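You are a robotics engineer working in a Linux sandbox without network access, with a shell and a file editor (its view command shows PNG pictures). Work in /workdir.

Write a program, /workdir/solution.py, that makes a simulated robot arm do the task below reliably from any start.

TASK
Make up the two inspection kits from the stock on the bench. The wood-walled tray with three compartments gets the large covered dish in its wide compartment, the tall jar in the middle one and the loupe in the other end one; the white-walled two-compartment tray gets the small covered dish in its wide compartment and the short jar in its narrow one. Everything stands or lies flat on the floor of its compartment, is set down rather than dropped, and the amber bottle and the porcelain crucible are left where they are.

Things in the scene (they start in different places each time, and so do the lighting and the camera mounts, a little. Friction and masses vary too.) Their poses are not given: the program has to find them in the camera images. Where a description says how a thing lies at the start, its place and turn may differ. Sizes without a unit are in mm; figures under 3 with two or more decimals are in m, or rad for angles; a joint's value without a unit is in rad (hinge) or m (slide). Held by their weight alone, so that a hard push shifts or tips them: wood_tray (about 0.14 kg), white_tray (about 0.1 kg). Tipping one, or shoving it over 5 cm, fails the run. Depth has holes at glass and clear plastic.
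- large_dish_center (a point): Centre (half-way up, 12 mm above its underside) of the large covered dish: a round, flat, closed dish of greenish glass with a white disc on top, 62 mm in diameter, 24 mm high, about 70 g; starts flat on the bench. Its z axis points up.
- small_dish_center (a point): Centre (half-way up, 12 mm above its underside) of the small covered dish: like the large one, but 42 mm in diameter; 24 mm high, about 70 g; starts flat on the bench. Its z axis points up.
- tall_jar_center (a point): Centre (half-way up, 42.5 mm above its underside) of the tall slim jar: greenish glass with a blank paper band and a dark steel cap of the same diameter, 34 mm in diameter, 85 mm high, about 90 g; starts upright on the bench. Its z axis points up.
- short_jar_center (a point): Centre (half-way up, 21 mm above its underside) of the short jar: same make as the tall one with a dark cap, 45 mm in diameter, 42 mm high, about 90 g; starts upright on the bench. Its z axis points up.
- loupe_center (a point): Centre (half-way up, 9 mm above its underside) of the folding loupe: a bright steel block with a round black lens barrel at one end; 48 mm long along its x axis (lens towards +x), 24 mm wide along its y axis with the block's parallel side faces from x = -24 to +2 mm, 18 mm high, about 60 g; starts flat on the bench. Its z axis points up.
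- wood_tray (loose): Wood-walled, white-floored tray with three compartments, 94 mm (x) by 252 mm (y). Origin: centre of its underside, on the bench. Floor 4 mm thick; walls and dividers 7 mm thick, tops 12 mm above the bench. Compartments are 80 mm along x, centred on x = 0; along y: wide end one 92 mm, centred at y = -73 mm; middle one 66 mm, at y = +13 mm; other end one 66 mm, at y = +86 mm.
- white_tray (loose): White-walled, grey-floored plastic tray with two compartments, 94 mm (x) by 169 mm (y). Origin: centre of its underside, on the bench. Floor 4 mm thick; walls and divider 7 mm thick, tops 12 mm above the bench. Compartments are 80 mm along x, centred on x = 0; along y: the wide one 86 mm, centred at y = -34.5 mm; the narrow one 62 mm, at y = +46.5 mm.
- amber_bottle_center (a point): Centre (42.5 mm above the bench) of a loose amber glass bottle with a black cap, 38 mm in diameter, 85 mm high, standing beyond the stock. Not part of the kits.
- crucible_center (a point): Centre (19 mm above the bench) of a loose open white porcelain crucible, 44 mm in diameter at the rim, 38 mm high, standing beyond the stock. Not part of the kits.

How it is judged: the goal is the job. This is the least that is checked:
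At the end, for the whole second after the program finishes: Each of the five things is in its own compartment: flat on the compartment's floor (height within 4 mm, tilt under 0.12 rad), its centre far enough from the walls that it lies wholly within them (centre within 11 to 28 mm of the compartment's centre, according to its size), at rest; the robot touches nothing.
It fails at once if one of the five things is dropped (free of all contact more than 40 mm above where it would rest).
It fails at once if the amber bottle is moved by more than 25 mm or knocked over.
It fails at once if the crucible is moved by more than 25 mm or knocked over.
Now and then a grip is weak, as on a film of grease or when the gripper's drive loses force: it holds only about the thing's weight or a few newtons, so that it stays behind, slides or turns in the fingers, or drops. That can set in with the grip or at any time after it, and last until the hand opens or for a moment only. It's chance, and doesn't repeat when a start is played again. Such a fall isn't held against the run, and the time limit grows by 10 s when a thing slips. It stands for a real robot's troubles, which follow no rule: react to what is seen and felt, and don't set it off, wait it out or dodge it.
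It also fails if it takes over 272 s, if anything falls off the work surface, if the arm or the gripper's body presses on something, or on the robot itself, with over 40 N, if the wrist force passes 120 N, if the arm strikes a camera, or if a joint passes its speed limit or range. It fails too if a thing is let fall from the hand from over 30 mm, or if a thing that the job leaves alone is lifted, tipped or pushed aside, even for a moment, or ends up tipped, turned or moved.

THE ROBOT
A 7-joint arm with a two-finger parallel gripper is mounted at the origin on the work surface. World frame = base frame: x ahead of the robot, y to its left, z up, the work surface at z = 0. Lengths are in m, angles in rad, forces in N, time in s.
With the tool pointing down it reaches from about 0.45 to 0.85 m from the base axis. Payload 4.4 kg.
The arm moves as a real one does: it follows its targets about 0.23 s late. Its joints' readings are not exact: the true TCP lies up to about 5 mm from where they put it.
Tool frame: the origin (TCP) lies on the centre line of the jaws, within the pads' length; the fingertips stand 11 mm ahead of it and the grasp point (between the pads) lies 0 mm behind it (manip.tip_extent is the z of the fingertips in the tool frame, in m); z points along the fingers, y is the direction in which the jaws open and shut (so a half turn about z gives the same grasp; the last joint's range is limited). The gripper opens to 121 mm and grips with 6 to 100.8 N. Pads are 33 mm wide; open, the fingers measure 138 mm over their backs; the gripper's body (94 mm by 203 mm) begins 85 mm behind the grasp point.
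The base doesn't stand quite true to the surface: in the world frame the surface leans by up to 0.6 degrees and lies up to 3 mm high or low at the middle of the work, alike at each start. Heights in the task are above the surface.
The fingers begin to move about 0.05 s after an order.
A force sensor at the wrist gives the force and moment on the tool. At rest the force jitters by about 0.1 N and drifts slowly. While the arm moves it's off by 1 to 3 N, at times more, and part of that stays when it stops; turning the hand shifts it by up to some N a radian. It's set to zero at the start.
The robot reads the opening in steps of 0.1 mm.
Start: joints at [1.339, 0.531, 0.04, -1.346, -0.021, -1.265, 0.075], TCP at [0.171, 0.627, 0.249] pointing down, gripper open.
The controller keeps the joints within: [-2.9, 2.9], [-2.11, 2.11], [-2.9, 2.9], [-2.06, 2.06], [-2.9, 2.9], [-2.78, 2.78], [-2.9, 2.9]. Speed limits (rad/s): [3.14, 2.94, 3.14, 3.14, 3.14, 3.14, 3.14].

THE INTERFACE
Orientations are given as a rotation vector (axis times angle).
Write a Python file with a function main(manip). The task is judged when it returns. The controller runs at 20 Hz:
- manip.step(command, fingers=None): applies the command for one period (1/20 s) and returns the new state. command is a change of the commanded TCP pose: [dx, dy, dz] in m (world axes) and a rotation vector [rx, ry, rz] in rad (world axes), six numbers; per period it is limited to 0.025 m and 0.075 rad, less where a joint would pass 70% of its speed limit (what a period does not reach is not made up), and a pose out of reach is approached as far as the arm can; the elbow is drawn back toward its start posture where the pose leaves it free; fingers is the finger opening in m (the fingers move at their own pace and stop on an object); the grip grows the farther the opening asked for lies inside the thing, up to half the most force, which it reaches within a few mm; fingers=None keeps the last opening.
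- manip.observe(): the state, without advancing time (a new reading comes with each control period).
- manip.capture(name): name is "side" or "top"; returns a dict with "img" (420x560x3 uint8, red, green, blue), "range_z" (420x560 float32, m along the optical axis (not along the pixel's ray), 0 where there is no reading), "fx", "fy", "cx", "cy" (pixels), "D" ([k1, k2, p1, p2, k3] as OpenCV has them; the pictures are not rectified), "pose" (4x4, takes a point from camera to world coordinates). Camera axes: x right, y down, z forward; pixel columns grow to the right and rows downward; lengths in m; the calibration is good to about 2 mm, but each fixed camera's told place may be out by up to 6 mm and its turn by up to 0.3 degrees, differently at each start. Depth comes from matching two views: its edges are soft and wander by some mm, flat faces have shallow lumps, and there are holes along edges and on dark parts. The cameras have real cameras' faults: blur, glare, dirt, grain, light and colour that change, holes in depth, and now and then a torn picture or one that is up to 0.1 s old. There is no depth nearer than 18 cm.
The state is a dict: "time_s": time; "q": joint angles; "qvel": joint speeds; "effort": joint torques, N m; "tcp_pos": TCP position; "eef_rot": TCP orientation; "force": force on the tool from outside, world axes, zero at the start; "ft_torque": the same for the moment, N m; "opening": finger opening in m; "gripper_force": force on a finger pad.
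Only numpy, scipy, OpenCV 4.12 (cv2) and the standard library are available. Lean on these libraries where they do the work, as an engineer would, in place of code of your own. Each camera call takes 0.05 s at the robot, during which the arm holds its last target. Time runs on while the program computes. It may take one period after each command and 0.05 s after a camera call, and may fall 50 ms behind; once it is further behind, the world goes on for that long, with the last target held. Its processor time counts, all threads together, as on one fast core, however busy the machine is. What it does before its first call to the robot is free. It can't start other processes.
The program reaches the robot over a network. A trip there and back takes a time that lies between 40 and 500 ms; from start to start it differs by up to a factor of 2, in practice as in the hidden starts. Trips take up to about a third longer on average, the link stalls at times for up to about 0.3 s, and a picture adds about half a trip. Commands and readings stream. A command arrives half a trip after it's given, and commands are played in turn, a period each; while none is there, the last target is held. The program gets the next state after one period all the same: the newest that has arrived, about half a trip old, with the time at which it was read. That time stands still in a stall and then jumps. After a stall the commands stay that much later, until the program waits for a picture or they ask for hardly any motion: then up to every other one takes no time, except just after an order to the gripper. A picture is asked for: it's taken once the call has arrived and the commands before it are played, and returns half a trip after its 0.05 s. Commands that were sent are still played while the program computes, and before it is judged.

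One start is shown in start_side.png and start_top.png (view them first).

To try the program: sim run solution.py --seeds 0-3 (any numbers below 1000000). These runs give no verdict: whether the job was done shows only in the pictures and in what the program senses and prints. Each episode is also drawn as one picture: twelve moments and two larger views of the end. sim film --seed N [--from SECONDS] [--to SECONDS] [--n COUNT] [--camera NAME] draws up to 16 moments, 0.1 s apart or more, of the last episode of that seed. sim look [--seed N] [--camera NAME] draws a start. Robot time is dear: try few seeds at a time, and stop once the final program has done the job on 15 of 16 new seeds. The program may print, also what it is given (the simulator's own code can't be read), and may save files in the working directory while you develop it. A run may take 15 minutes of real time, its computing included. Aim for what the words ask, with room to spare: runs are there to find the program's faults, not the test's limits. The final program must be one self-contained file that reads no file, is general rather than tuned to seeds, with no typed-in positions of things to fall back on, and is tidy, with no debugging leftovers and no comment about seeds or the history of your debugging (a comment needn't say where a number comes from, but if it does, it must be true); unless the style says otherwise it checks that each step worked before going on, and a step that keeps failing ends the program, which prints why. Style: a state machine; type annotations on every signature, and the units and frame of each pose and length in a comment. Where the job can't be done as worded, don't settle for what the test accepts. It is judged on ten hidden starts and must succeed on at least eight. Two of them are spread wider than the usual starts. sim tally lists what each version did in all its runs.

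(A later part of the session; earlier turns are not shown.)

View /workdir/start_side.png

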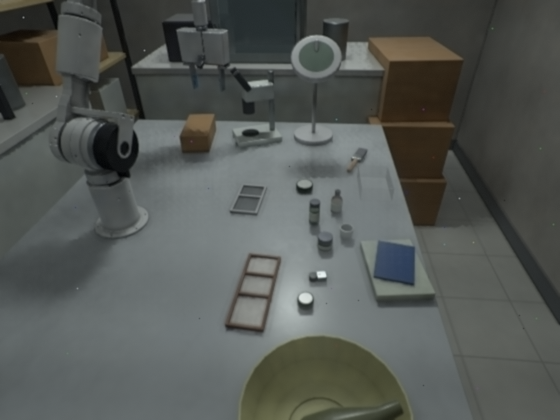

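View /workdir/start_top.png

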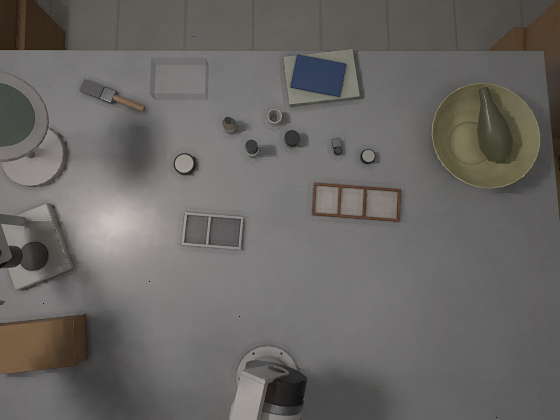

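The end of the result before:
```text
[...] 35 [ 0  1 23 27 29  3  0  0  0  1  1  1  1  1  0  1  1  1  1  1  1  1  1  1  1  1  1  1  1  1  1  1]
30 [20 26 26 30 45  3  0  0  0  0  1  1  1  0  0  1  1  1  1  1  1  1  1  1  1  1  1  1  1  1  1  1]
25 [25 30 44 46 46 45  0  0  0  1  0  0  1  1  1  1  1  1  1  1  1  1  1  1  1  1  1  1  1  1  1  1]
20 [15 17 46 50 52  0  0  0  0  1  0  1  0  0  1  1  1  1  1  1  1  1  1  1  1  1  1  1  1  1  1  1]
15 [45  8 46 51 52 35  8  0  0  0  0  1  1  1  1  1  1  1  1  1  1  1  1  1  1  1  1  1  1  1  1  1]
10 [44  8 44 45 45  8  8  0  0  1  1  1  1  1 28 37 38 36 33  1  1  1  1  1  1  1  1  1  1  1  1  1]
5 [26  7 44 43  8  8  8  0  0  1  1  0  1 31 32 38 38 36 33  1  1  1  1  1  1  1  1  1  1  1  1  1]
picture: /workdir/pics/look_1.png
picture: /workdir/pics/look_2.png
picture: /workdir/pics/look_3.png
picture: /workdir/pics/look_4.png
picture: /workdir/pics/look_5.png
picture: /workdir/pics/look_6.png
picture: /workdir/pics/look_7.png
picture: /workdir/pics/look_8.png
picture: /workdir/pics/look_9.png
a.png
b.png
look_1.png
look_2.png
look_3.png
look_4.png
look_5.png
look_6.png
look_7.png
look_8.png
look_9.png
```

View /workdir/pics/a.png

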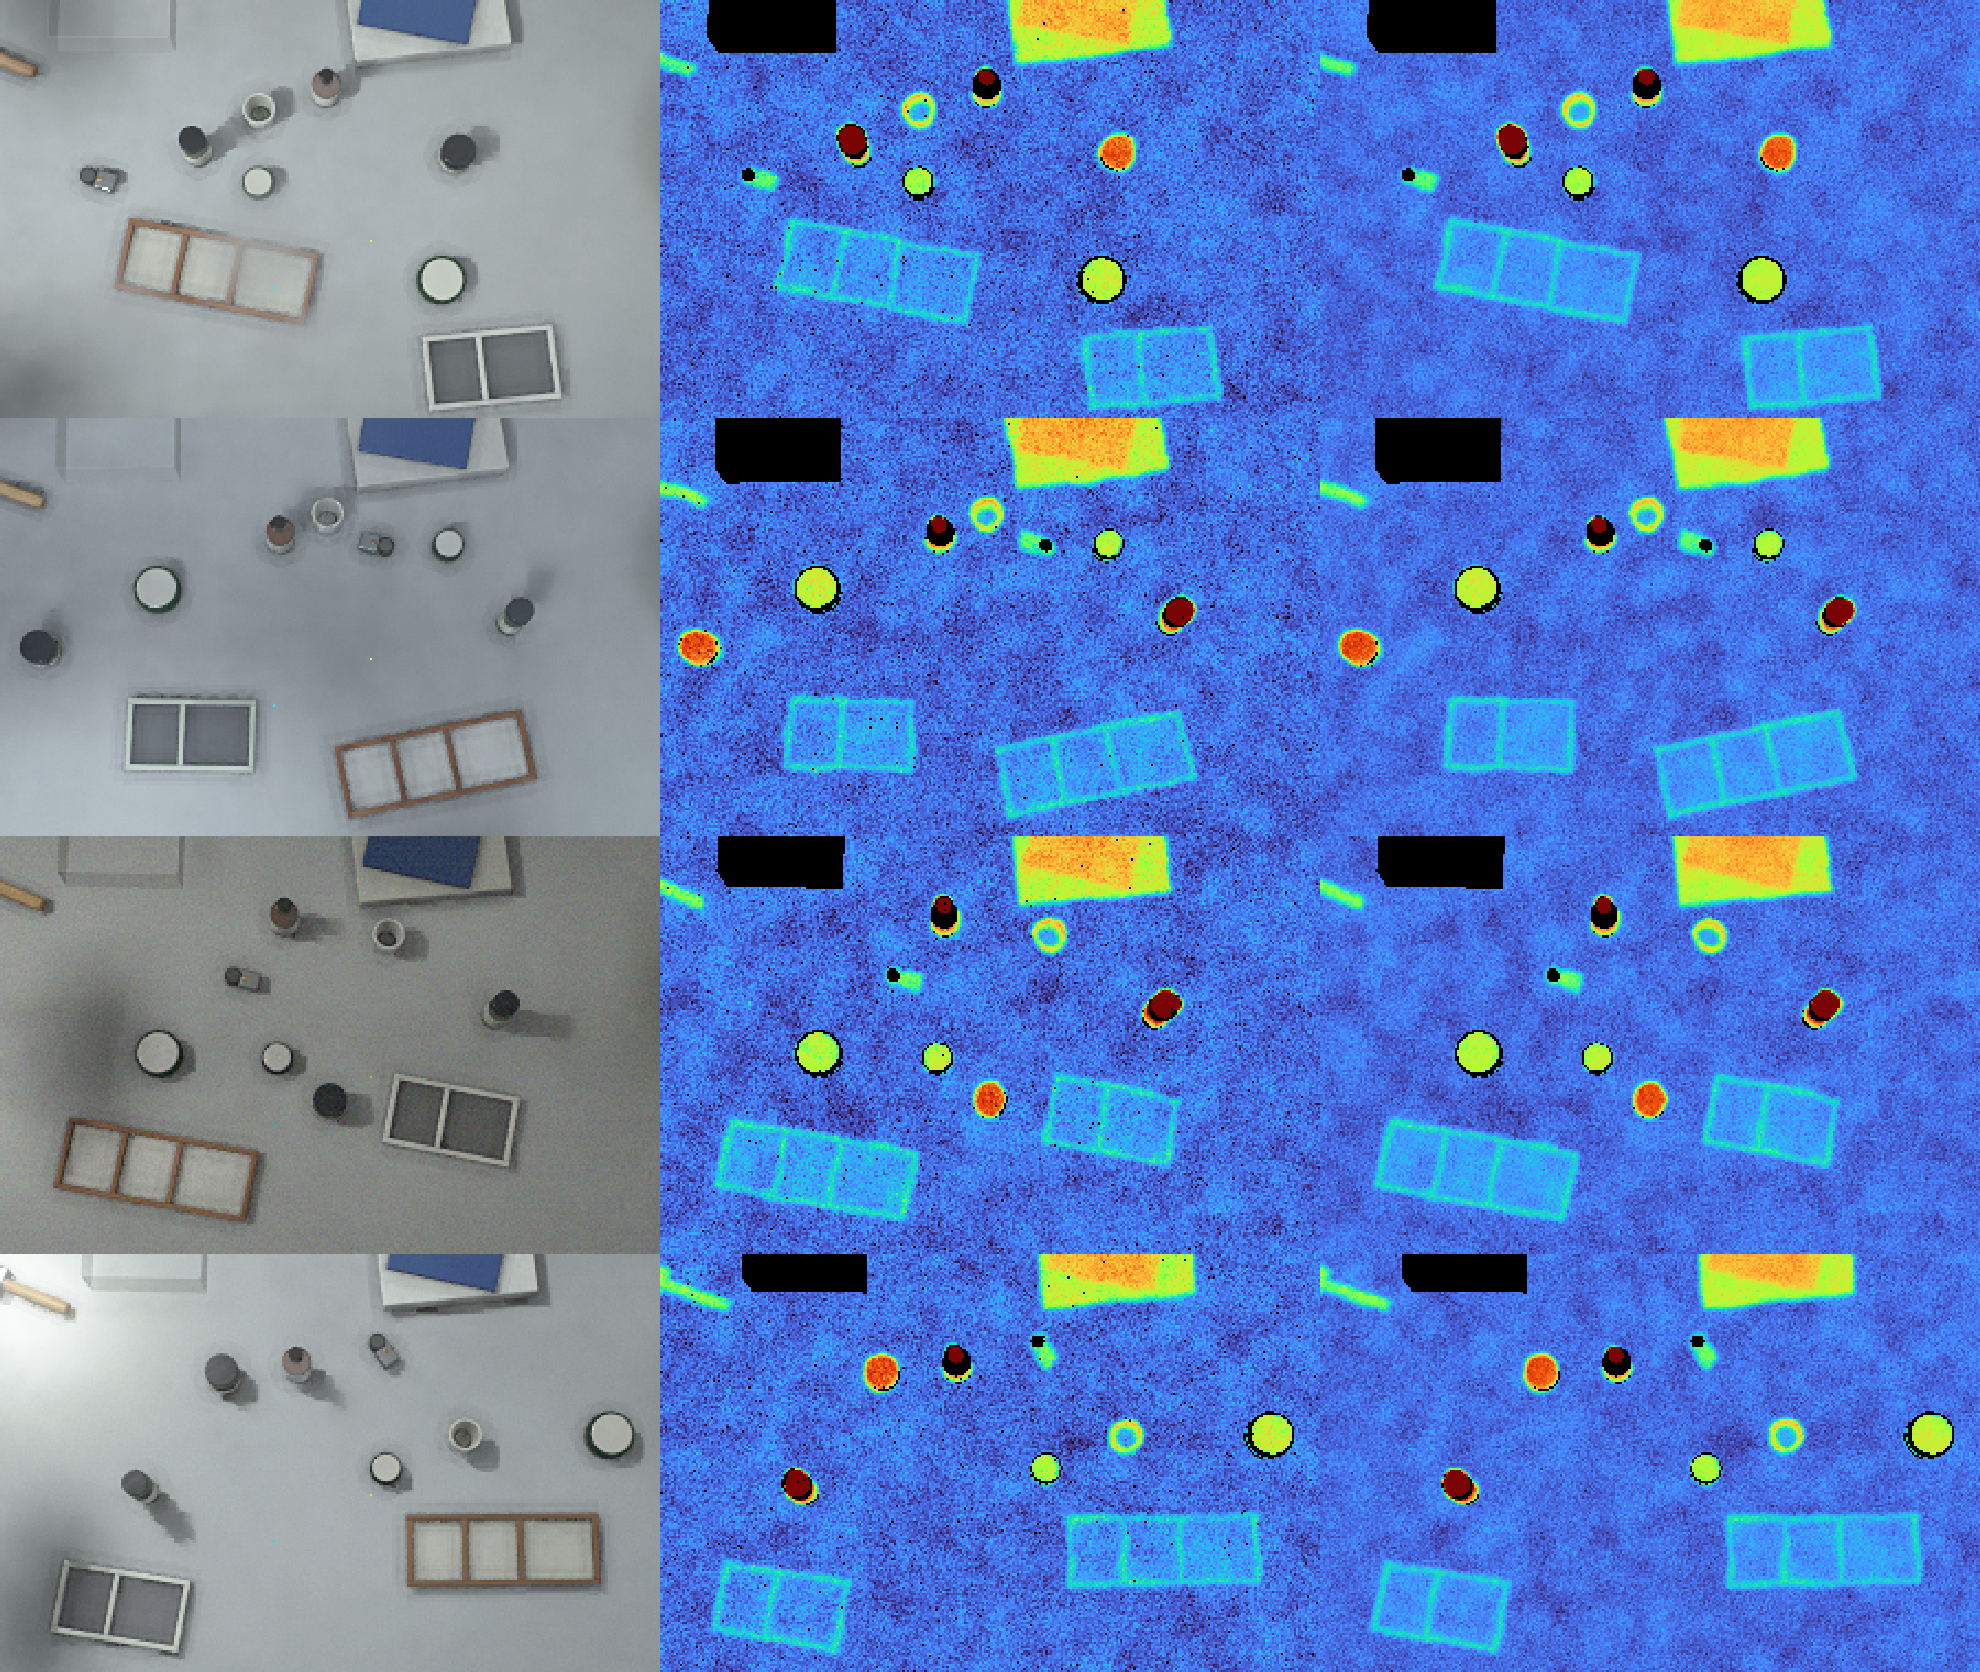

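```bash
cd /workdir; python3 -c "
import cv2,numpy as np
I=[cv2.imread(f'pics/look_{i}.png') for i in range(1,10)];print(I[0].shape)
I=[cv2.resize(i[40:320,60:500],None,fx=1.5,fy=1.5) for i in I]
cv2.imwrite('pics/a.png',np.vstack([np.hstack(I[k:k+3]) for k in (0,3,6)]))"
cat > t1.py <<'E'
import numpy as np, pickle
from scipy.spatial.transform import Rotation as R
def main(manip):
    s=manip.observe(); p=s['tcp_pos'].copy(); r=R.from_rotvec(s['eef_rot']); log=[]; caps=[]
    def down(y): return R.from_euler('z',y)*R.from_euler('x',np.pi)
    def st(p1,r1,f=None):
        nonlocal p,r
        s=manip.step(np.r_[p1-p,(r1*r.inv()).as_rotvec()],f); p=p1.copy(); r=r1; log.append((p,r.as_rotvec(),f,s)); return s
    def mv(p1,r1,T,f=None):
        p0,r0=p,r; w=(r1*r0.inv()).as_rotvec(); n=int(T*20)
        for i in range(1,n+1):
            a=(1-np.cos(np.pi*i/n))/2; st(p0+a*(np.array(p1)-p0),R.from_rotvec(a*w)*r0,f)
    def hold(T,f=None):
        for i in range(int(T*20)): s=st(p,r,f)
        print(round(s['time_s'],2),np.round(p,4),np.round((s['tcp_pos']-p)*1000,2),np.round((R.from_rotvec(s['eef_rot'])*r.inv()).as_rotvec(),4),np.round(s['q'],2),np.round(s['force'],2),s['opening'],s['gripper_force']); return s
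    def cap(): caps.append((manip.observe(),manip.capture('top'),manip.capture('side')))
    mv([.2,.42,.27],down(1.2),2); hold(1); cap()
    mv([.48,-.05,.2],down(0),2.5); hold(1)
    mv([.48,-.05,.025],down(0),2,0.03); s=hold(1.5); cap(); f0=s['force'][2]
    for i in range(200):
        s=st(p+[0,0,-.00015],r)
        if s['force'][2]-f0>3: break
    hold(1.5)
    mv(p+[0,0,.03],r,1); hold(1)
    mv(p,down(np.pi/2),2,.08); hold(1); cap()
    hold(1.5,0); hold(1.5,.121)
    mv([.5,-.35,.15],down(np.pi/2),2.5,.08); hold(1); cap()
    mv([.3,-.4,.2],down(-.9),3,.08); hold(1); cap()
    mv([.36,0,.25],down(0),3,.08); hold(1); cap()
    mv([.3,.38,.2],down(.9),3,.08); hold(1); cap()
    pickle.dump((log,caps),open('data/t1.pkl','wb'))
E
sim run t1.py --seeds 0
```

View /workdir/pics/a.png

```text
(420, 560, 3)
seed 0: ran (54.98 s)
  peaks (forces smoothed over 0.04 s; joint_speed as a share of its limit): {'wrist_N': 44.95, 'joint_speed': 0.32}
  printed:
    2.76 [0.2  0.42 0.27] [0.08 0.64 0.52] [ 0.001  -0.0005  0.0003] [ 1.29  0.21 -0.1  -1.78  0.02 -1.15 -0.02] [ 0.15  0.26 -0.31] 0.121074 0.0
    7.88 [ 0.48 -0.05  0.2 ] [-0.68  1.22  0.55] [ 0.0002 -0.0005  0.0014] [ 0.33  0.41 -0.48 -1.78  0.22 -1.01 -0.23] [ 0.75 -0.25 -0.21] 0.121074 0.0
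    11.46 [ 0.48  -0.05   0.025] [0.19 0.36 0.74] [-0.0001 -0.0015  0.    ] [ 0.16  0.62 -0.26 -1.97  0.27 -0.59 -0.28] [ 0.71 -0.7   0.04] 0.029988 0.0
    20.98 [ 0.48   -0.05    0.0056] [0.18 0.31 3.19] [ 0.0006 -0.0015 -0.    ] [ 0.15  0.64 -0.25 -1.98  0.29 -0.55 -0.3 ] [-6.32  4.82 44.32] 0.029988 22.01635216997332
    22.99 [ 0.48   -0.05    0.0356] [0.07 0.37 0.44] [-0.0001 -0.0011 -0.    ] [ 0.17  0.6  -0.27 -1.96  0.27 -0.61 -0.28] [ 0.65 -0.27 -0.  ] 0.029988 0.0
    25.98 [ 0.48   -0.05    0.0356] [-0.06  0.31  1.08] [ 0.0016 -0.0002 -0.0052] [-0.03  0.53  0.01 -2.04 -0.   -0.58 -1.59] [-0.59  0.19  0.49] 0.079968 0.0
    29.3 [ 0.48   -0.05    0.0356] [0.15 0.29 0.71] [ 0.0014 -0.0001 -0.0001] [ 0.    0.54 -0.04 -2.03  0.04 -0.58 -1.63] [-0.06  0.13 -0.27] 0.000408 0.0
    30.79 [ 0.48   -0.05    0.0356] [0.16 0.32 0.7 ] [ 0.0014 -0.0001 -0.0001] [ 0.02  0.54 -0.06 -2.02  0.06 -0.58 -1.65] [-0.17  0.15 -0.03] 0.11424 0.0
    34.3 [ 0.5  -0.35  0.15] [0.14 1.28 0.41] [0.0016 0.     0.0003] [-0.52  0.56 -0.03 -1.58  0.02 -1.   -2.14] [-0.18  0.1  -0.02] 0.079968 0.0
    40.21 [ 0.3 -0.4  0.2] [0.3  0.71 0.66] [-0.0004 -0.0006  0.0021] [-0.52  0.43 -0.46 -1.74  0.22 -1.02 -0.15] [ 0.48 -1.18  0.07] 0.079968 0.0
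    46.06 [0.36 0.   0.25] [ 0.08 -0.11  0.65] [-0.0002 -0.0013 -0.001 ] [ 0.24  0.03 -0.13 -2.04  0.   -1.07  0.1 ] [ 0.64 -0.61  0.21] 0.079968 0.0
    51.78 [0.3  0.38 0.2 ] [0.31 0.07 0.87] [ 0.001  -0.0014 -0.0001] [ 0.96  0.28  0.02 -1.87 -0.01 -0.98  0.09] [0.5  0.14 0.11] 0.079968 0.0
seed 0 drawn, picture: /workdir/pics/film_5_0.png
1 run
```

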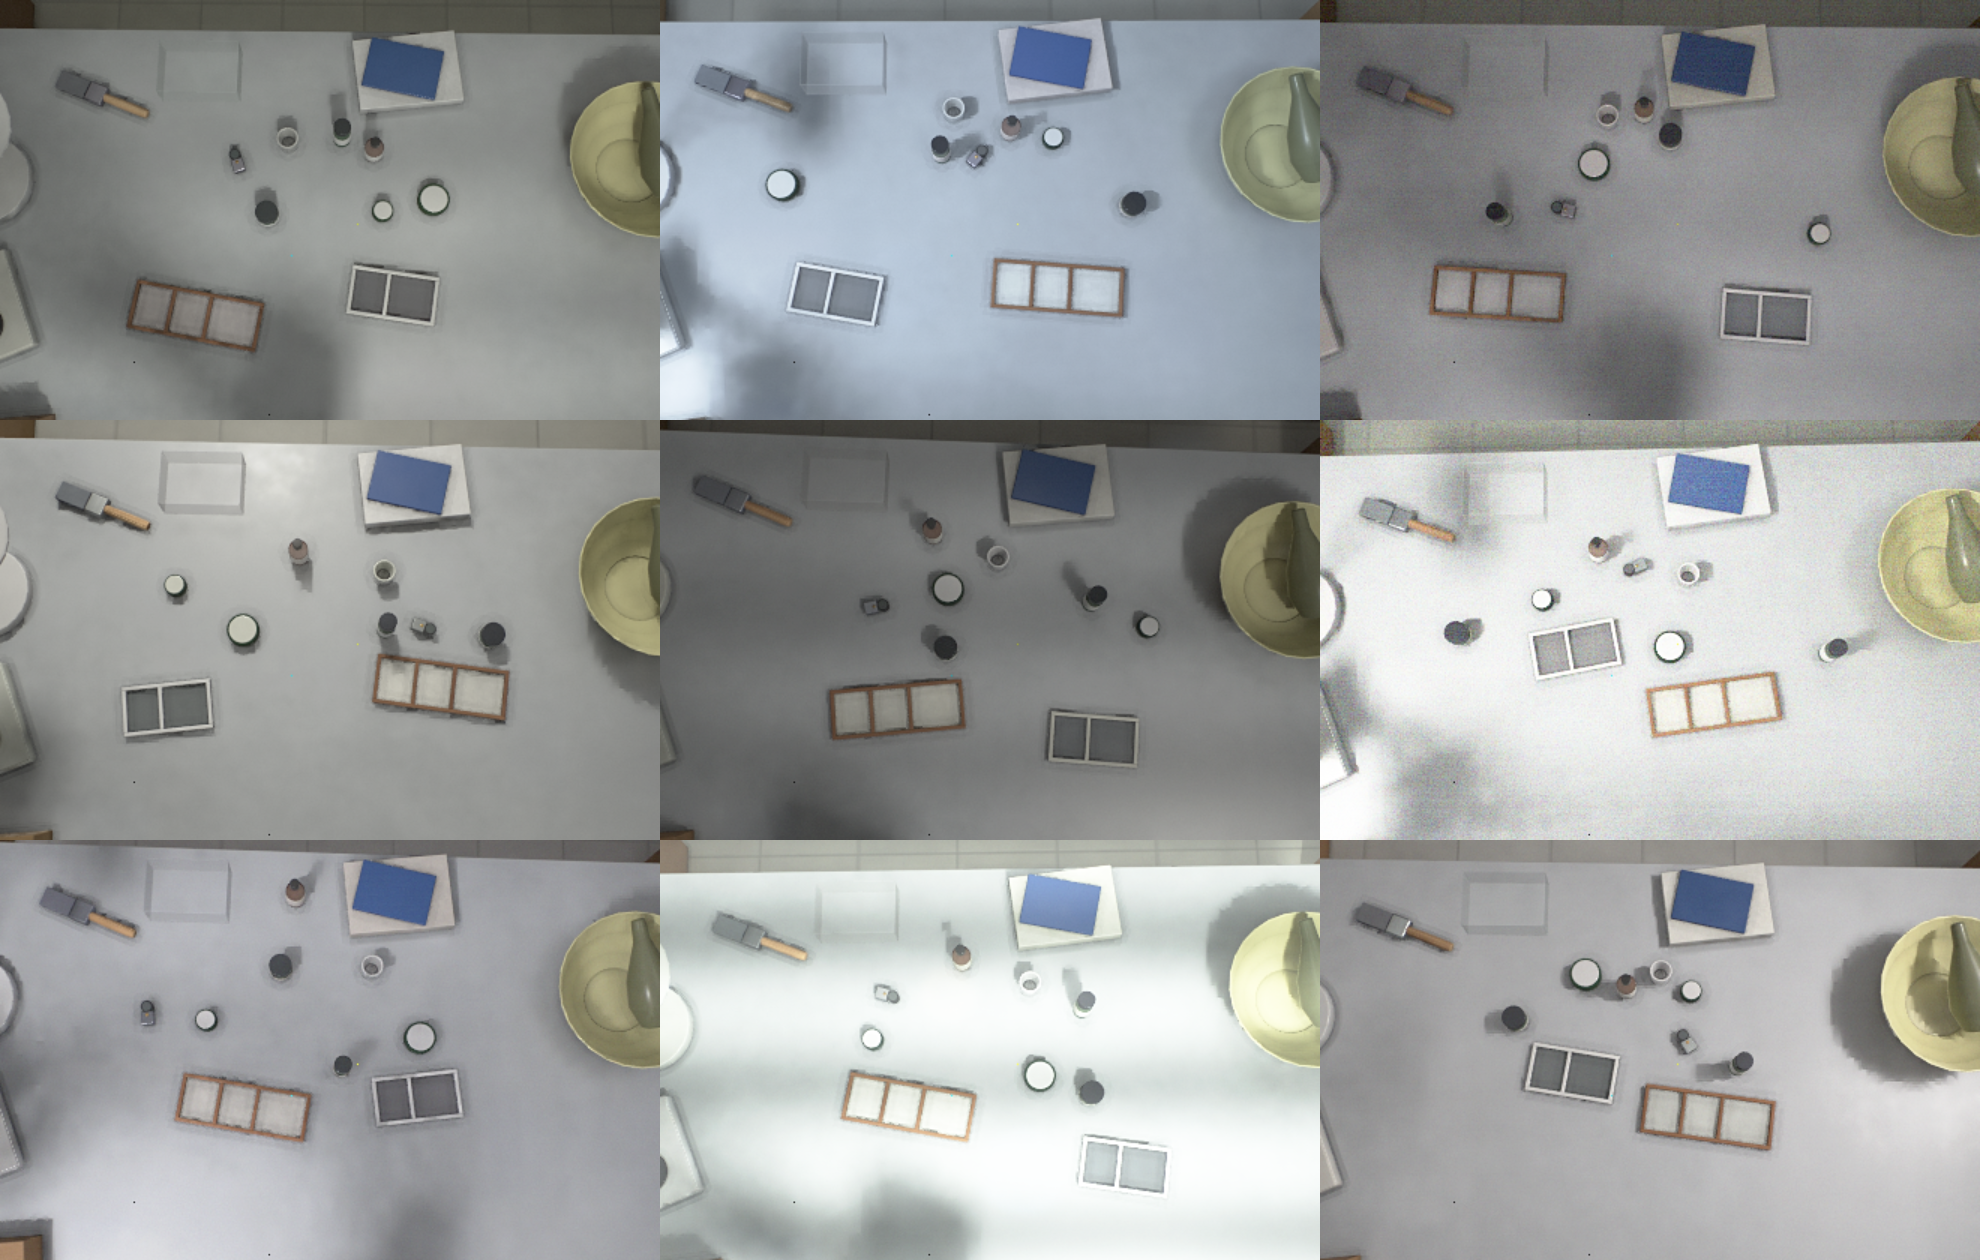

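```bash
cd /workdir; cat > v3.py <<'E'
import pickle,numpy as np,cv2
log,caps=pickle.load(open('data/t1.pkl','rb'))
for p,r,f,s in log:
    t=s['time_s']
    if 18<t<20.6 : print(round(t,2),round(p[2]*1e3,2),round(s['tcp_pos'][2]*1e3,2),np.round(s['force'],1))
print([(round(s['time_s'],2),f,round(s['opening'],4)) for p,r,f,s in log if 25.8<s['time_s']<31][::2])
F=np.array([s['force'] for *_,s in log if not 18<s['time_s']<22.2]);print(F.min(0),F.max(0))
T=[c[1]['img'] for c in caps]
S=[cv2.resize(caps[i][2]['img'][130:270,170:357],(560,420),interpolation=cv2.INTER_CUBIC) for i in (1,2)]
cv2.imwrite('pics/a.png',np.vstack([np.hstack(T[:3]),np.hstack(T[3:6]),np.hstack([T[6]]+S)])[...,::-1])
cv2.imwrite('pics/b.png',cv2.resize(caps[3][2]['img'][50:300,100:400,::-1],None,fx=4,fy=4,interpolation=cv2.INTER_CUBIC))
E
python3 v3.py
```

View /workdir/pics/a.png

View /workdir/pics/b.png

View /workdir/pics/film_5_0.png

```text
18.05 9.7 13.16 [ 0.7 -0.6  0.2]
18.18 9.55 12.74 [ 0.7 -0.8 -0.2]
18.23 9.4 12.6 [ 0.5 -1.   0. ]
18.26 9.25 12.53 [ 0.6 -0.7  0.2]
18.3 9.1 12.39 [ 1.1 -0.8  0.1]
18.35 8.95 12.25 [ 0.7 -0.8  0. ]
18.38 8.8 12.17 [ 0.6 -0.5  0.3]
18.45 8.65 11.95 [ 0.4 -0.8  0.1]
18.51 8.5 11.78 [ 0.6 -0.6  0.2]
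18.56 8.35 11.62 [ 0.3 -0.7  0.4]
18.61 8.2 11.49 [ 0.4 -0.8  0.2]
18.68 8.05 11.28 [ 0.8 -0.6  0.2]
18.73 7.9 11.14 [ 0.5 -0.5  0.1]
18.77 7.75 10.97 [ 0.5 -0.6  0.1]
18.82 7.6 10.83 [ 0.6 -0.5 -0. ]
18.88 7.45 10.67 [ 0.5 -0.6 -0. ]
18.93 7.3 10.53 [ 0.7 -0.7  0.1]
18.98 7.15 10.38 [ 0.4 -0.9 -0.1]
19.02 7.0 10.22 [ 0.7 -0.9 -0.1]
19.09 6.85 10.03 [ 0.6 -1.  -0.1]
19.14 6.7 9.87 [ 0.5 -0.8  0. ]
19.19 6.55 9.72 [ 0.5 -0.5  0.1]
19.24 6.4 9.57 [ 0.4 -0.4  0.1]
19.29 6.25 9.42 [ 0.5 -0.8 -0.1]
19.34 6.1 9.27 [ 0.6 -0.5 -0.3]
19.39 5.95 9.14 [ 0.6 -0.5 -0. ]
19.42 5.8 9.04 [ 0.6 -0.7  0.3]
19.44 5.65 9.01 [ 0.2 -0.   3.4]
19.49 5.65 8.97 [0.3 0.2 7.3]
19.54 5.65 8.96 [-0.4  0.4  8.1]
19.59 5.65 8.95 [-0.7  1.1 10.7]
19.67 5.65 8.92 [-1.5  1.8 14.5]
19.72 5.65 8.92 [-1.7  2.  17.4]
19.77 5.65 8.91 [-1.9  2.3 19.6]
19.82 5.65 8.92 [-2.5  2.5 22.2]
19.87 5.65 8.91 [-2.8  2.6 24.7]
19.92 5.65 8.89 [-3.2  2.9 27.4]
19.97 5.65 8.88 [-3.5  3.2 29.9]
20.04 5.65 8.86 [-4.4  3.7 33.7]
20.09 5.65 8.86 [-4.7  4.  36.1]
20.14 5.65 8.88 [-5.2  4.1 38.7]
20.18 5.65 8.88 [-5.3  4.6 40.5]
20.23 5.65 8.85 [-5.5  4.7 41.8]
20.28 5.65 8.86 [-6.1  4.7 42.8]
20.33 5.65 8.85 [-6.   5.  43.4]
20.39 5.65 8.83 [-6.1  4.8 43.8]
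20.44 5.65 8.86 [-6.   5.1 43.8]
20.49 5.65 8.84 [-6.4  4.9 43.8]
20.54 5.65 8.84 [-6.3  4.9 44.2]
20.57 5.65 8.83 [-6.3  4.9 44. ]
[(25.98, None, 0.08), (27.88, 0, 0.08), (27.97, 0, 0.08), (28.11, 0, 0.08), (28.21, 0, 0.08), (28.28, 0, 0.08), (28.38, 0, 0.0764), (28.42, 0, 0.0722), (28.42, 0, 0.0722), (28.7, 0, 0.0266), (28.8, 0, 0.0102), (28.88, 0, 0.0021), (28.98, 0, 0.0004), (29.02, 0, 0.0004), (29.12, 0, 0.0004), (29.3, 0, 0.0004), (29.4, 0.121, 0.0004), (29.52, 0.121, 0.0004), (29.6, 0.121, 0.0004), (29.67, 0.121, 0.0004), (29.77, 0.121, 0.0004), (29.92, 0.121, 0.0004), (30.02, 0.121, 0.0004), (30.12, 0.121, 0.005), (30.15, 0.121, 0.0095), (30.15, 0.121, 0.0095), (30.27, 0.121, 0.0291), (30.52, 0.121, 0.069), (30.57, 0.121, 0.0785), (30.68, 0.121, 0.0951), (30.79, 0.121, 0.1142), (30.89, 0.08, 0.1202)]
[-1.51140656 -2.80001684 -1.62954759] [2.74136325 2.25058737 2.32416033]
```

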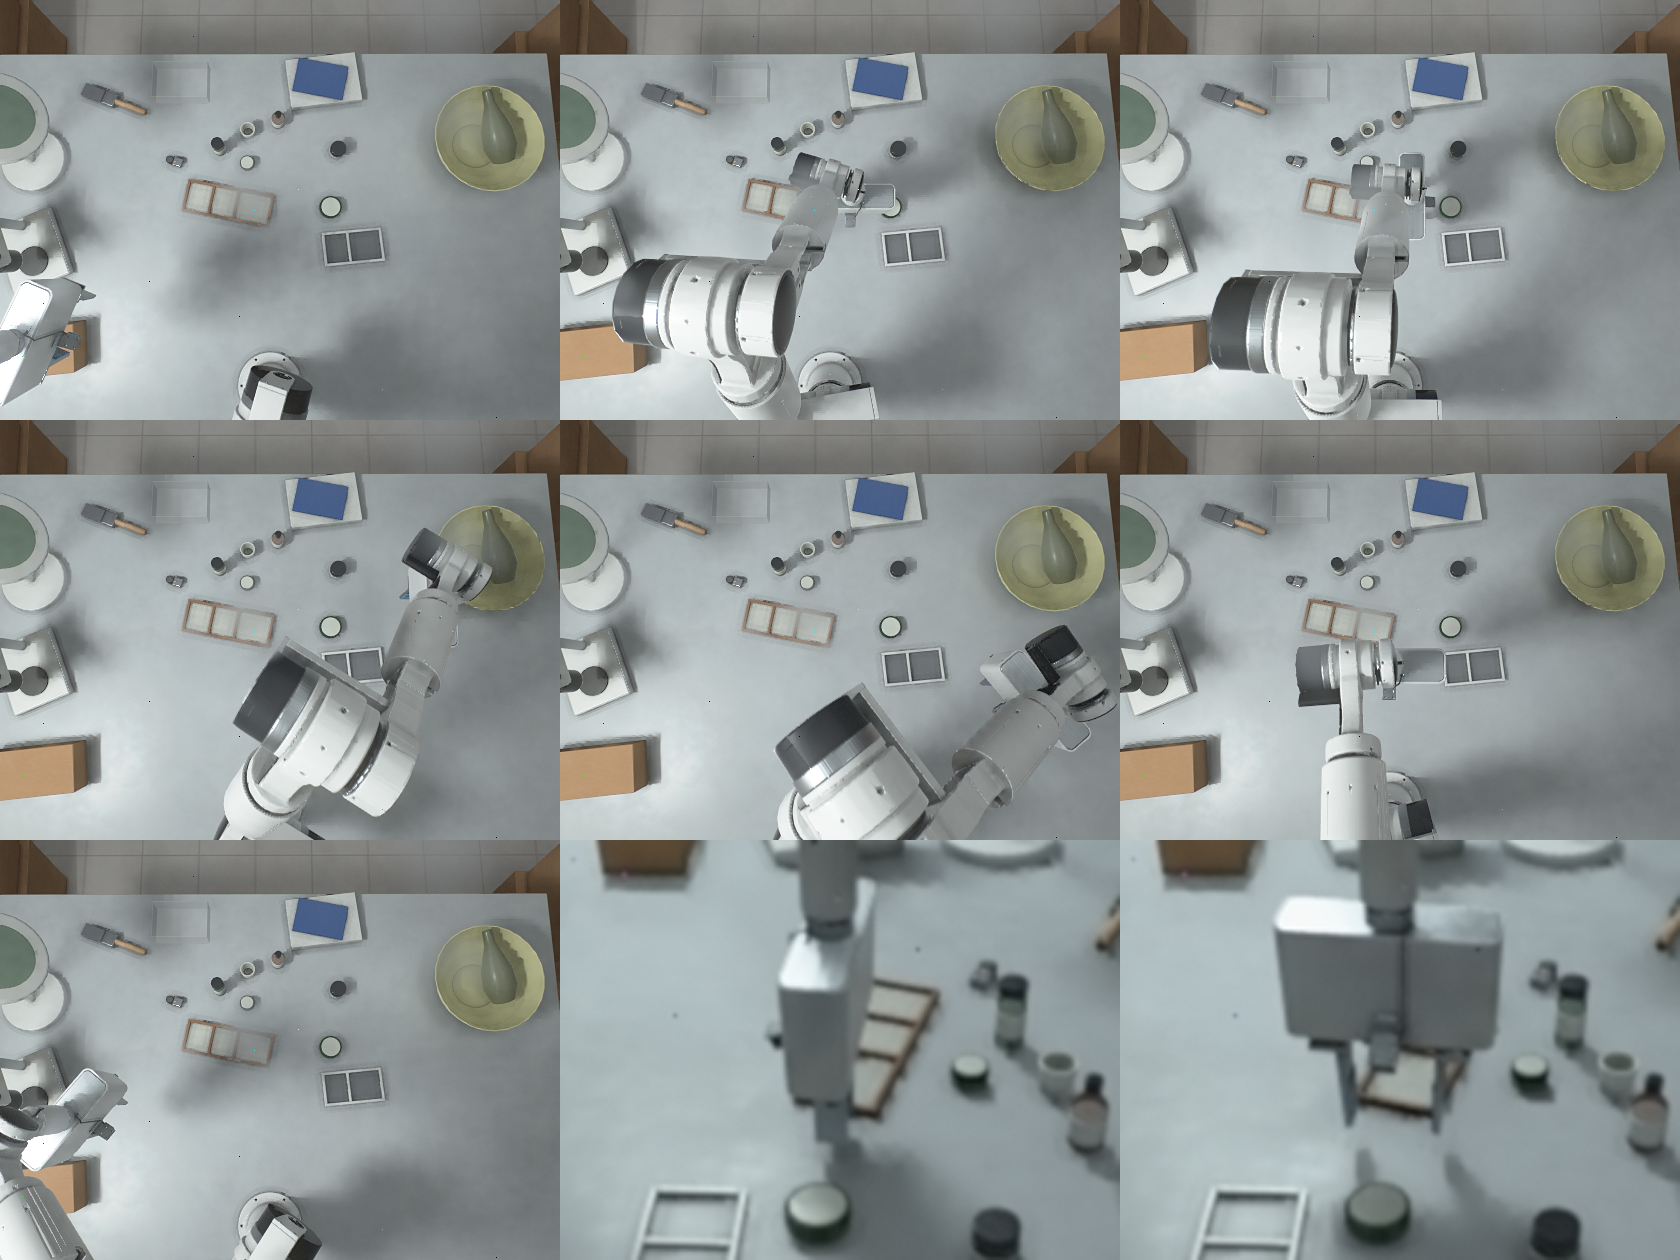

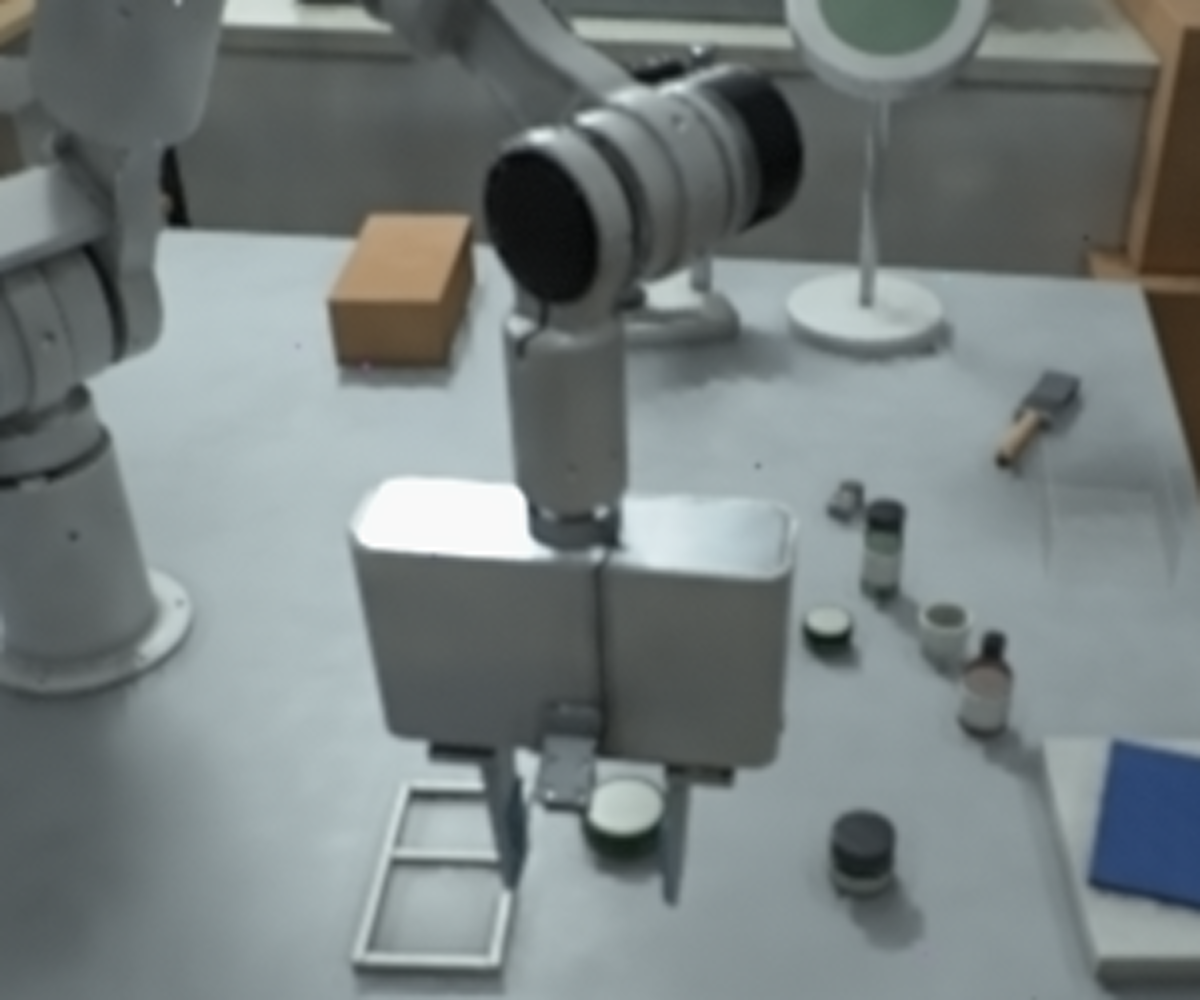

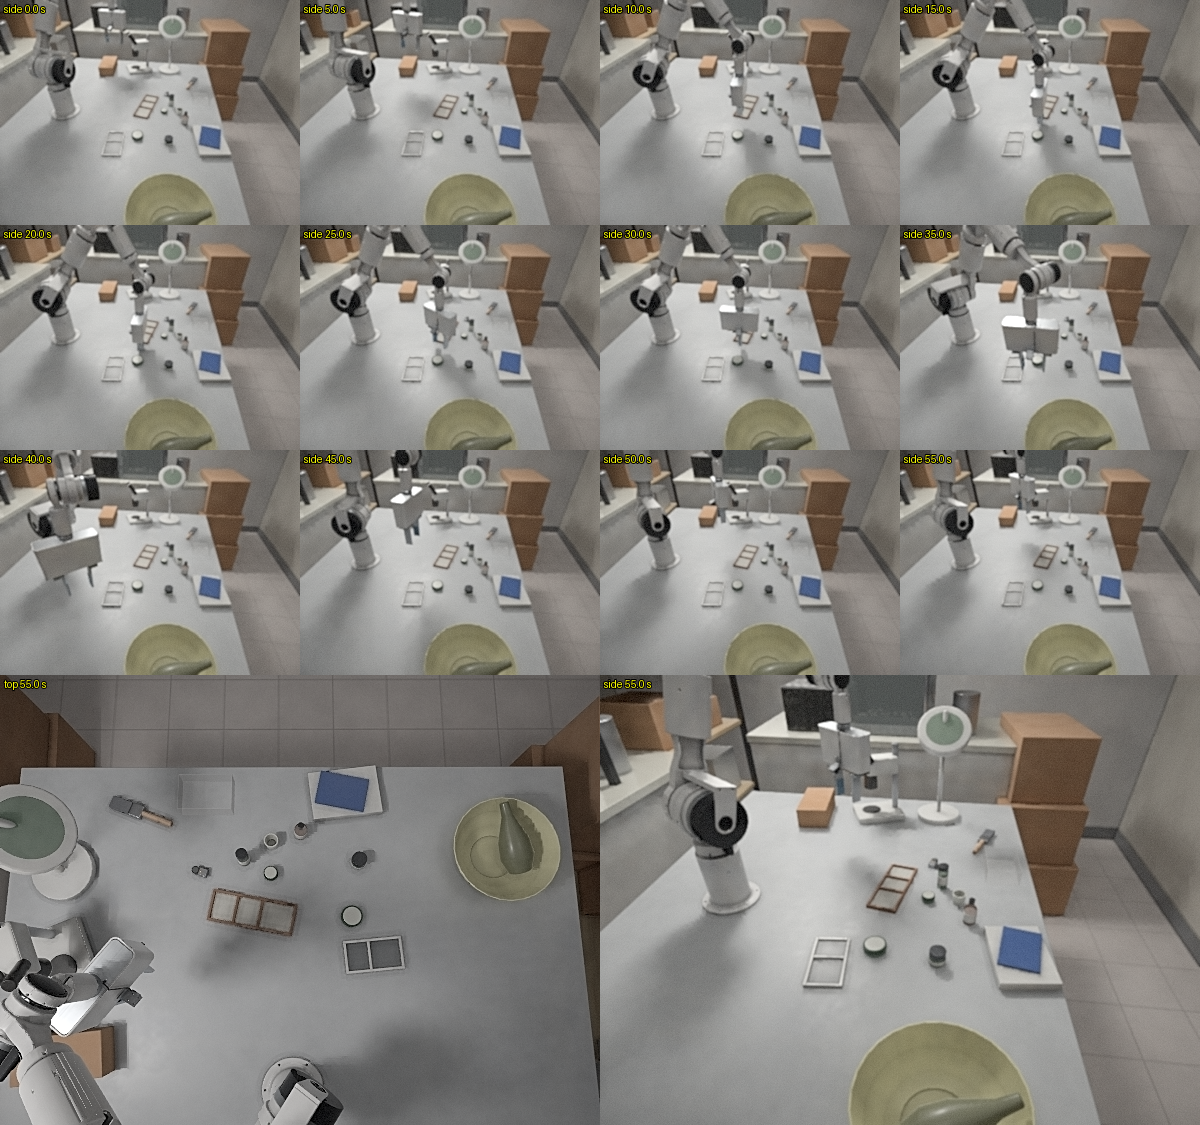

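```bash
cd /workdir; cat > kin.py <<'E'
import pickle,numpy as np
from scipy.spatial.transform import Rotation as R
log,caps=pickle.load(open('data/t1.pkl','rb'))
S=[s for *_,s in log]
Q=np.array([s['q'] for s in S]);P=np.array([s['tcp_pos'] for s in S]);RR=R.from_rotvec([s['eef_rot'] for s in S])
import itertools
best=[]
for sg in itertools.product([1,-1],repeat=6):
    ax=np.array([[0,0,1],[0,1,0],[0,0,1],[0,1,0],[0,0,1],[0,1,0],[0,0,1]])*np.r_[1,sg][:,None]
    r=R.identity(len(Q));rs=[r]
    for i in range(7): r=r*R.from_rotvec(Q[:,i:i+1]*ax[i]);rs.append(r)
    e=r.inv()*RR;m=e.mean();best.append(((e*m.inv()).magnitude().max(),sg,m.as_rotvec(),rs))
best.sort(key=lambda a:a[0]);print([b[:3] for b in best[:3]])
rs=best[0][3]
A=np.concatenate([r.as_matrix() for r in rs],2).reshape(-1,24)
x,res,rk,sv=np.linalg.lstsq(A,P.ravel(),rcond=1e-6);print(x.reshape(8,3).round(4),rk,abs(A@x-P.ravel()).max(),sv)
d=pickle.load(open('data/g_3264865.pkl','rb'))['top'][0]
def w(d,u,v):
    r=d['pose'][:3,:3]@[(u-d['cx'])/d['fx'],(v-d['cy'])/d['fy'],1];o=d['pose'][:3,3];p=o-r*o[2]/r[2];return p.round(3),np.hypot(*p[:2])
print(w(d,298,243),w(d,230,224))
d=pickle.load(open('data/g_3379377.pkl','rb'))['top'][0];print(w(d,229,235))
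d=pickle.load(open('data/g_3439050.pkl','rb'))['top'][0];print(w(d,335,248))
d=pickle.load(open('data/g_3509712.pkl','rb'))['top'][0];print(w(d,198,243))
E
python3 kin.py
```

```text
[(np.float64(1.2229309034895364e-15), (1, 1, -1, 1, -1, 1), array([6.71553437e-18, 0.00000000e+00, 3.14159265e+00])), (np.float64(0.006342372725096734), (-1, 1, 1, 1, 1, 1), array([-4.38759516e-03, -3.59141986e-04,  3.14158957e+00])), (np.float64(0.3280215762165414), (-1, 1, 1, -1, 1, 1), array([-0.07838459,  0.21197417, -2.93504603]))]
[[-0.      0.      0.1435]
 [-0.      0.0413  0.1435]
 [ 0.      0.0413  0.2605]
 [-0.     -0.0352  0.2605]
 [-0.     -0.0352  0.2   ]
 [ 0.     -0.0252  0.2   ]
 [-0.     -0.0252  0.1824]
 [ 0.     -0.      0.1824]] 17 6.938893903907228e-16 [8.08711095e+01 7.80306004e+01 7.75724843e+01 1.90318023e+01
 1.88079162e+01 1.40174622e+01 1.33525487e+01 7.13244406e+00
 6.74231965e+00 4.90640553e+00 4.22612852e+00 3.05429475e+00
 2.56912269e+00 1.72839668e+00 1.29253061e+00 1.43275932e-01
 2.22404437e-02 3.32850708e-14 4.66560369e-15 4.19128097e-15
 3.98353612e-15 3.73147208e-15 3.51784517e-15 3.47860903e-15]
(array([ 0.376, -0.063,  0.   ]), np.float64(0.3808455899802407)) (array([0.434, 0.133, 0.   ]), np.float64(0.45448001270091937))
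(array([0.404, 0.118, 0.   ]), np.float64(0.4208575012849755))
(array([ 0.368, -0.184,  0.   ]), np.float64(0.4112561490342382))
(array([0.354, 0.232, 0.   ]), np.float64(0.42301042308307935))
```

```bash
cd /workdir; python3 - <<'E'
s=open('t1.py').read()
s=s[:s.index("    mv([.2,.42")]+'''
    mv([.22,.44,.25],down(1.1),1.2)
    mv([.45,.25,.2],down(.5),1.2)
    mv([.52,-.05,.09],down(0),1.5); hold(1.5)
    for x in (.46,.42,.38,.35):
        mv([x,-.05,.05],down(0),1.); hold(1.5)
    cap()
    mv([.52,-.05,.09],down(0),1.5); hold(2.5)
    mv([.38,-.05,.05],R.from_euler('y',.28)*down(0),2); hold(2); cap()
    mv([.5,.0,.15],down(0),1.5); hold(1.5)
    mv([.36,.15,.05],down(0),1.5); hold(1.5); hold(1.5)
    pickle.dump((log,caps),open('data/t2.pkl','wb'))
'''
open('t2.py','w').write(s)
E
sim run t2.py --seeds 0
```

```text
seed 0: ran (36.13 s)
  peaks (forces smoothed over 0.04 s; joint_speed as a share of its limit): {'wrist_N': 1.5, 'joint_speed': 0.45}
  printed:
    5.08 [ 0.52 -0.05  0.09] [0.35 0.52 0.78] [-0.     -0.0017  0.0003] [ 0.18  0.56 -0.29 -1.82  0.22 -0.79 -0.22] [ 0.55 -0.62 -0.11] 0.121074 0.0
    7.58 [ 0.46 -0.05  0.05] [0.23 0.36 0.73] [-0.0001 -0.0015  0.    ] [ 0.17  0.55 -0.26 -2.01  0.24 -0.62 -0.25] [ 0.8  -0.49 -0.06] 0.121074 0.0
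    10.15 [ 0.42 -0.05  0.05] [0.21 0.31 0.72] [-0.0001 -0.0015 -0.0001] [ 0.33  0.58 -0.49 -2.05  0.47 -0.62 -0.48] [ 0.68 -0.82 -0.02] 0.121074 0.0
    12.66 [ 0.38 -0.05  0.05] [0.16 0.35 0.71] [ 0.     -0.0015 -0.0001] [ 0.58  0.81 -0.97 -2.05  0.96 -0.82 -0.98] [ 0.99 -0.35  0.34] 0.121074 0.0
    15.07 [ 0.35 -0.05  0.05] [ 9.43 -1.71  3.64] [ 0.0034  0.0114 -0.0052] [ 0.62  1.29 -1.49 -2.05  1.35 -1.37 -1.39] [ 0.49 -0.6   0.01] 0.121074 0.0
    20.82 [ 0.52 -0.05  0.09] [ 8.68 -1.97  3.11] [ 0.0029  0.0131 -0.0062] [ 0.44  0.8  -0.8  -1.67  0.67 -0.98 -0.6 ] [ 0.65 -0.76  0.14] 0.121074 0.0
    24.8 [ 0.38 -0.05  0.05] [ 8.84 -1.81  3.26] [ 0.0012  0.0126 -0.0063] [ 0.28  0.68 -0.45 -1.9   0.3  -0.94 -0.33] [ 0.65 -0.12 -0.13] 0.121074 0.0
    29.7 [0.5  0.   0.15] [ 8.97 -1.88  3.27] [ 0.0028  0.0124 -0.0058] [ 0.32  0.48 -0.35 -1.78  0.2  -0.93 -0.11] [ 0.74 -0.58 -0.38] 0.121074 0.0
    32.71 [0.36 0.15 0.05] [ 8.76 -2.16  3.27] [ 0.003   0.0127 -0.0065] [ 0.96  0.65 -0.71 -2.05  0.68 -0.69 -0.19] [ 0.68 -0.47  0.01] 0.121074 0.0
    34.23 [0.36 0.15 0.05] [ 8.9  -1.81  3.25] [ 0.0028  0.0125 -0.0056] [ 0.96  0.65 -0.71 -2.05  0.68 -0.69 -0.19] [ 0.67 -0.48  0.28] 0.121074 0.0
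seed 0 drawn, picture: /workdir/pics/film_6_0.png
1 run
```

```bash
cd /workdir; cat > v4.py <<'E'
import pickle,numpy as np,cv2
from scipy.spatial.transform import Rotation as R
def pts(f):
    z=f['range_z'];v,u=np.mgrid[:420,:560]
    K=np.array([[f['fx'],0,f['cx']],[0,f['fy'],f['cy']],[0,0,1]])
    n=cv2.undistortPoints(np.stack([u,v],-1).reshape(-1,1,2).astype(float),K,f['D']).reshape(420,560,2)
    return (np.dstack([n*z[...,None],z])@f['pose'][:3,:3].T+f['pose'][:3,3])[z>0]
def plot(A,xr,yr,g):
    im=np.full((600,600,3),255,np.uint8);f=lambda x,y:(int((x-xr[0])/(xr[1]-xr[0])*600),int(600-(y-yr[0])/(yr[1]-yr[0])*600))
    for x in np.arange(xr[0],xr[1],g): cv2.line(im,f(x,yr[0]),f(x,yr[1]),(220,220,220));cv2.putText(im,'%d'%round(x*1000),(f(x,0)[0],595),0,.35,(0,0,255))
    for y in np.arange(yr[0],yr[1],g): cv2.line(im,f(xr[0],y),f(xr[1],y),(220,220,220));cv2.putText(im,'%d'%round(y*1000),(0,f(0,y)[1]),0,.35,(0,0,255))
    for a in A: cv2.circle(im,f(*a),1,(0,0,0),-1)
    return im
log,caps=pickle.load(open('data/t1.pkl','rb'))
s,t,sd=caps[3];P=pts(sd);P=P[P[:,2]>.12];T=R.from_rotvec(s['eef_rot']).inv().apply(P-s['tcp_pos']);T=T[(abs(T[:,0])<.09)&(abs(T[:,1])<.12)]
a=plot(T[:,1:]*[1,-1],(-.12,.12),(-.04,.2),.02);b=plot(T[:,[0,2]]*[1,-1],(-.12,.12),(-.04,.2),.02)
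P=np.r_[pts(t),pts(sd)]-s['tcp_pos'];P=R.from_euler('z',.55).apply(P);P=P[(abs(P[:,0])<.07)&(P[:,2]>0)]
c=plot(P[:,1:],(-.25,.25),(0,.5),.05)
d=pickle.load(open('data/g_3264865.pkl','rb'));P=np.r_[pts(d['top'][0]),pts(d['side'][0])];P=P[(P[:,2]>.02)&(P[:,0]>.25)&(P[:,0]<.85)&(P[:,1]<.85)]
cv2.imwrite('pics/a.png',np.vstack([np.hstack([a,b,c]),np.hstack([plot(P[:,:2],(.25,.85),(.25,.85),.05),plot(P[:,1:],(.25,.85),(0,.6),.05),plot(P[P[:,1]>.3][:,[0,2]],(.25,.85),(0,.6),.05)])]))
E
python3 v4.py
```

View /workdir/pics/a.png

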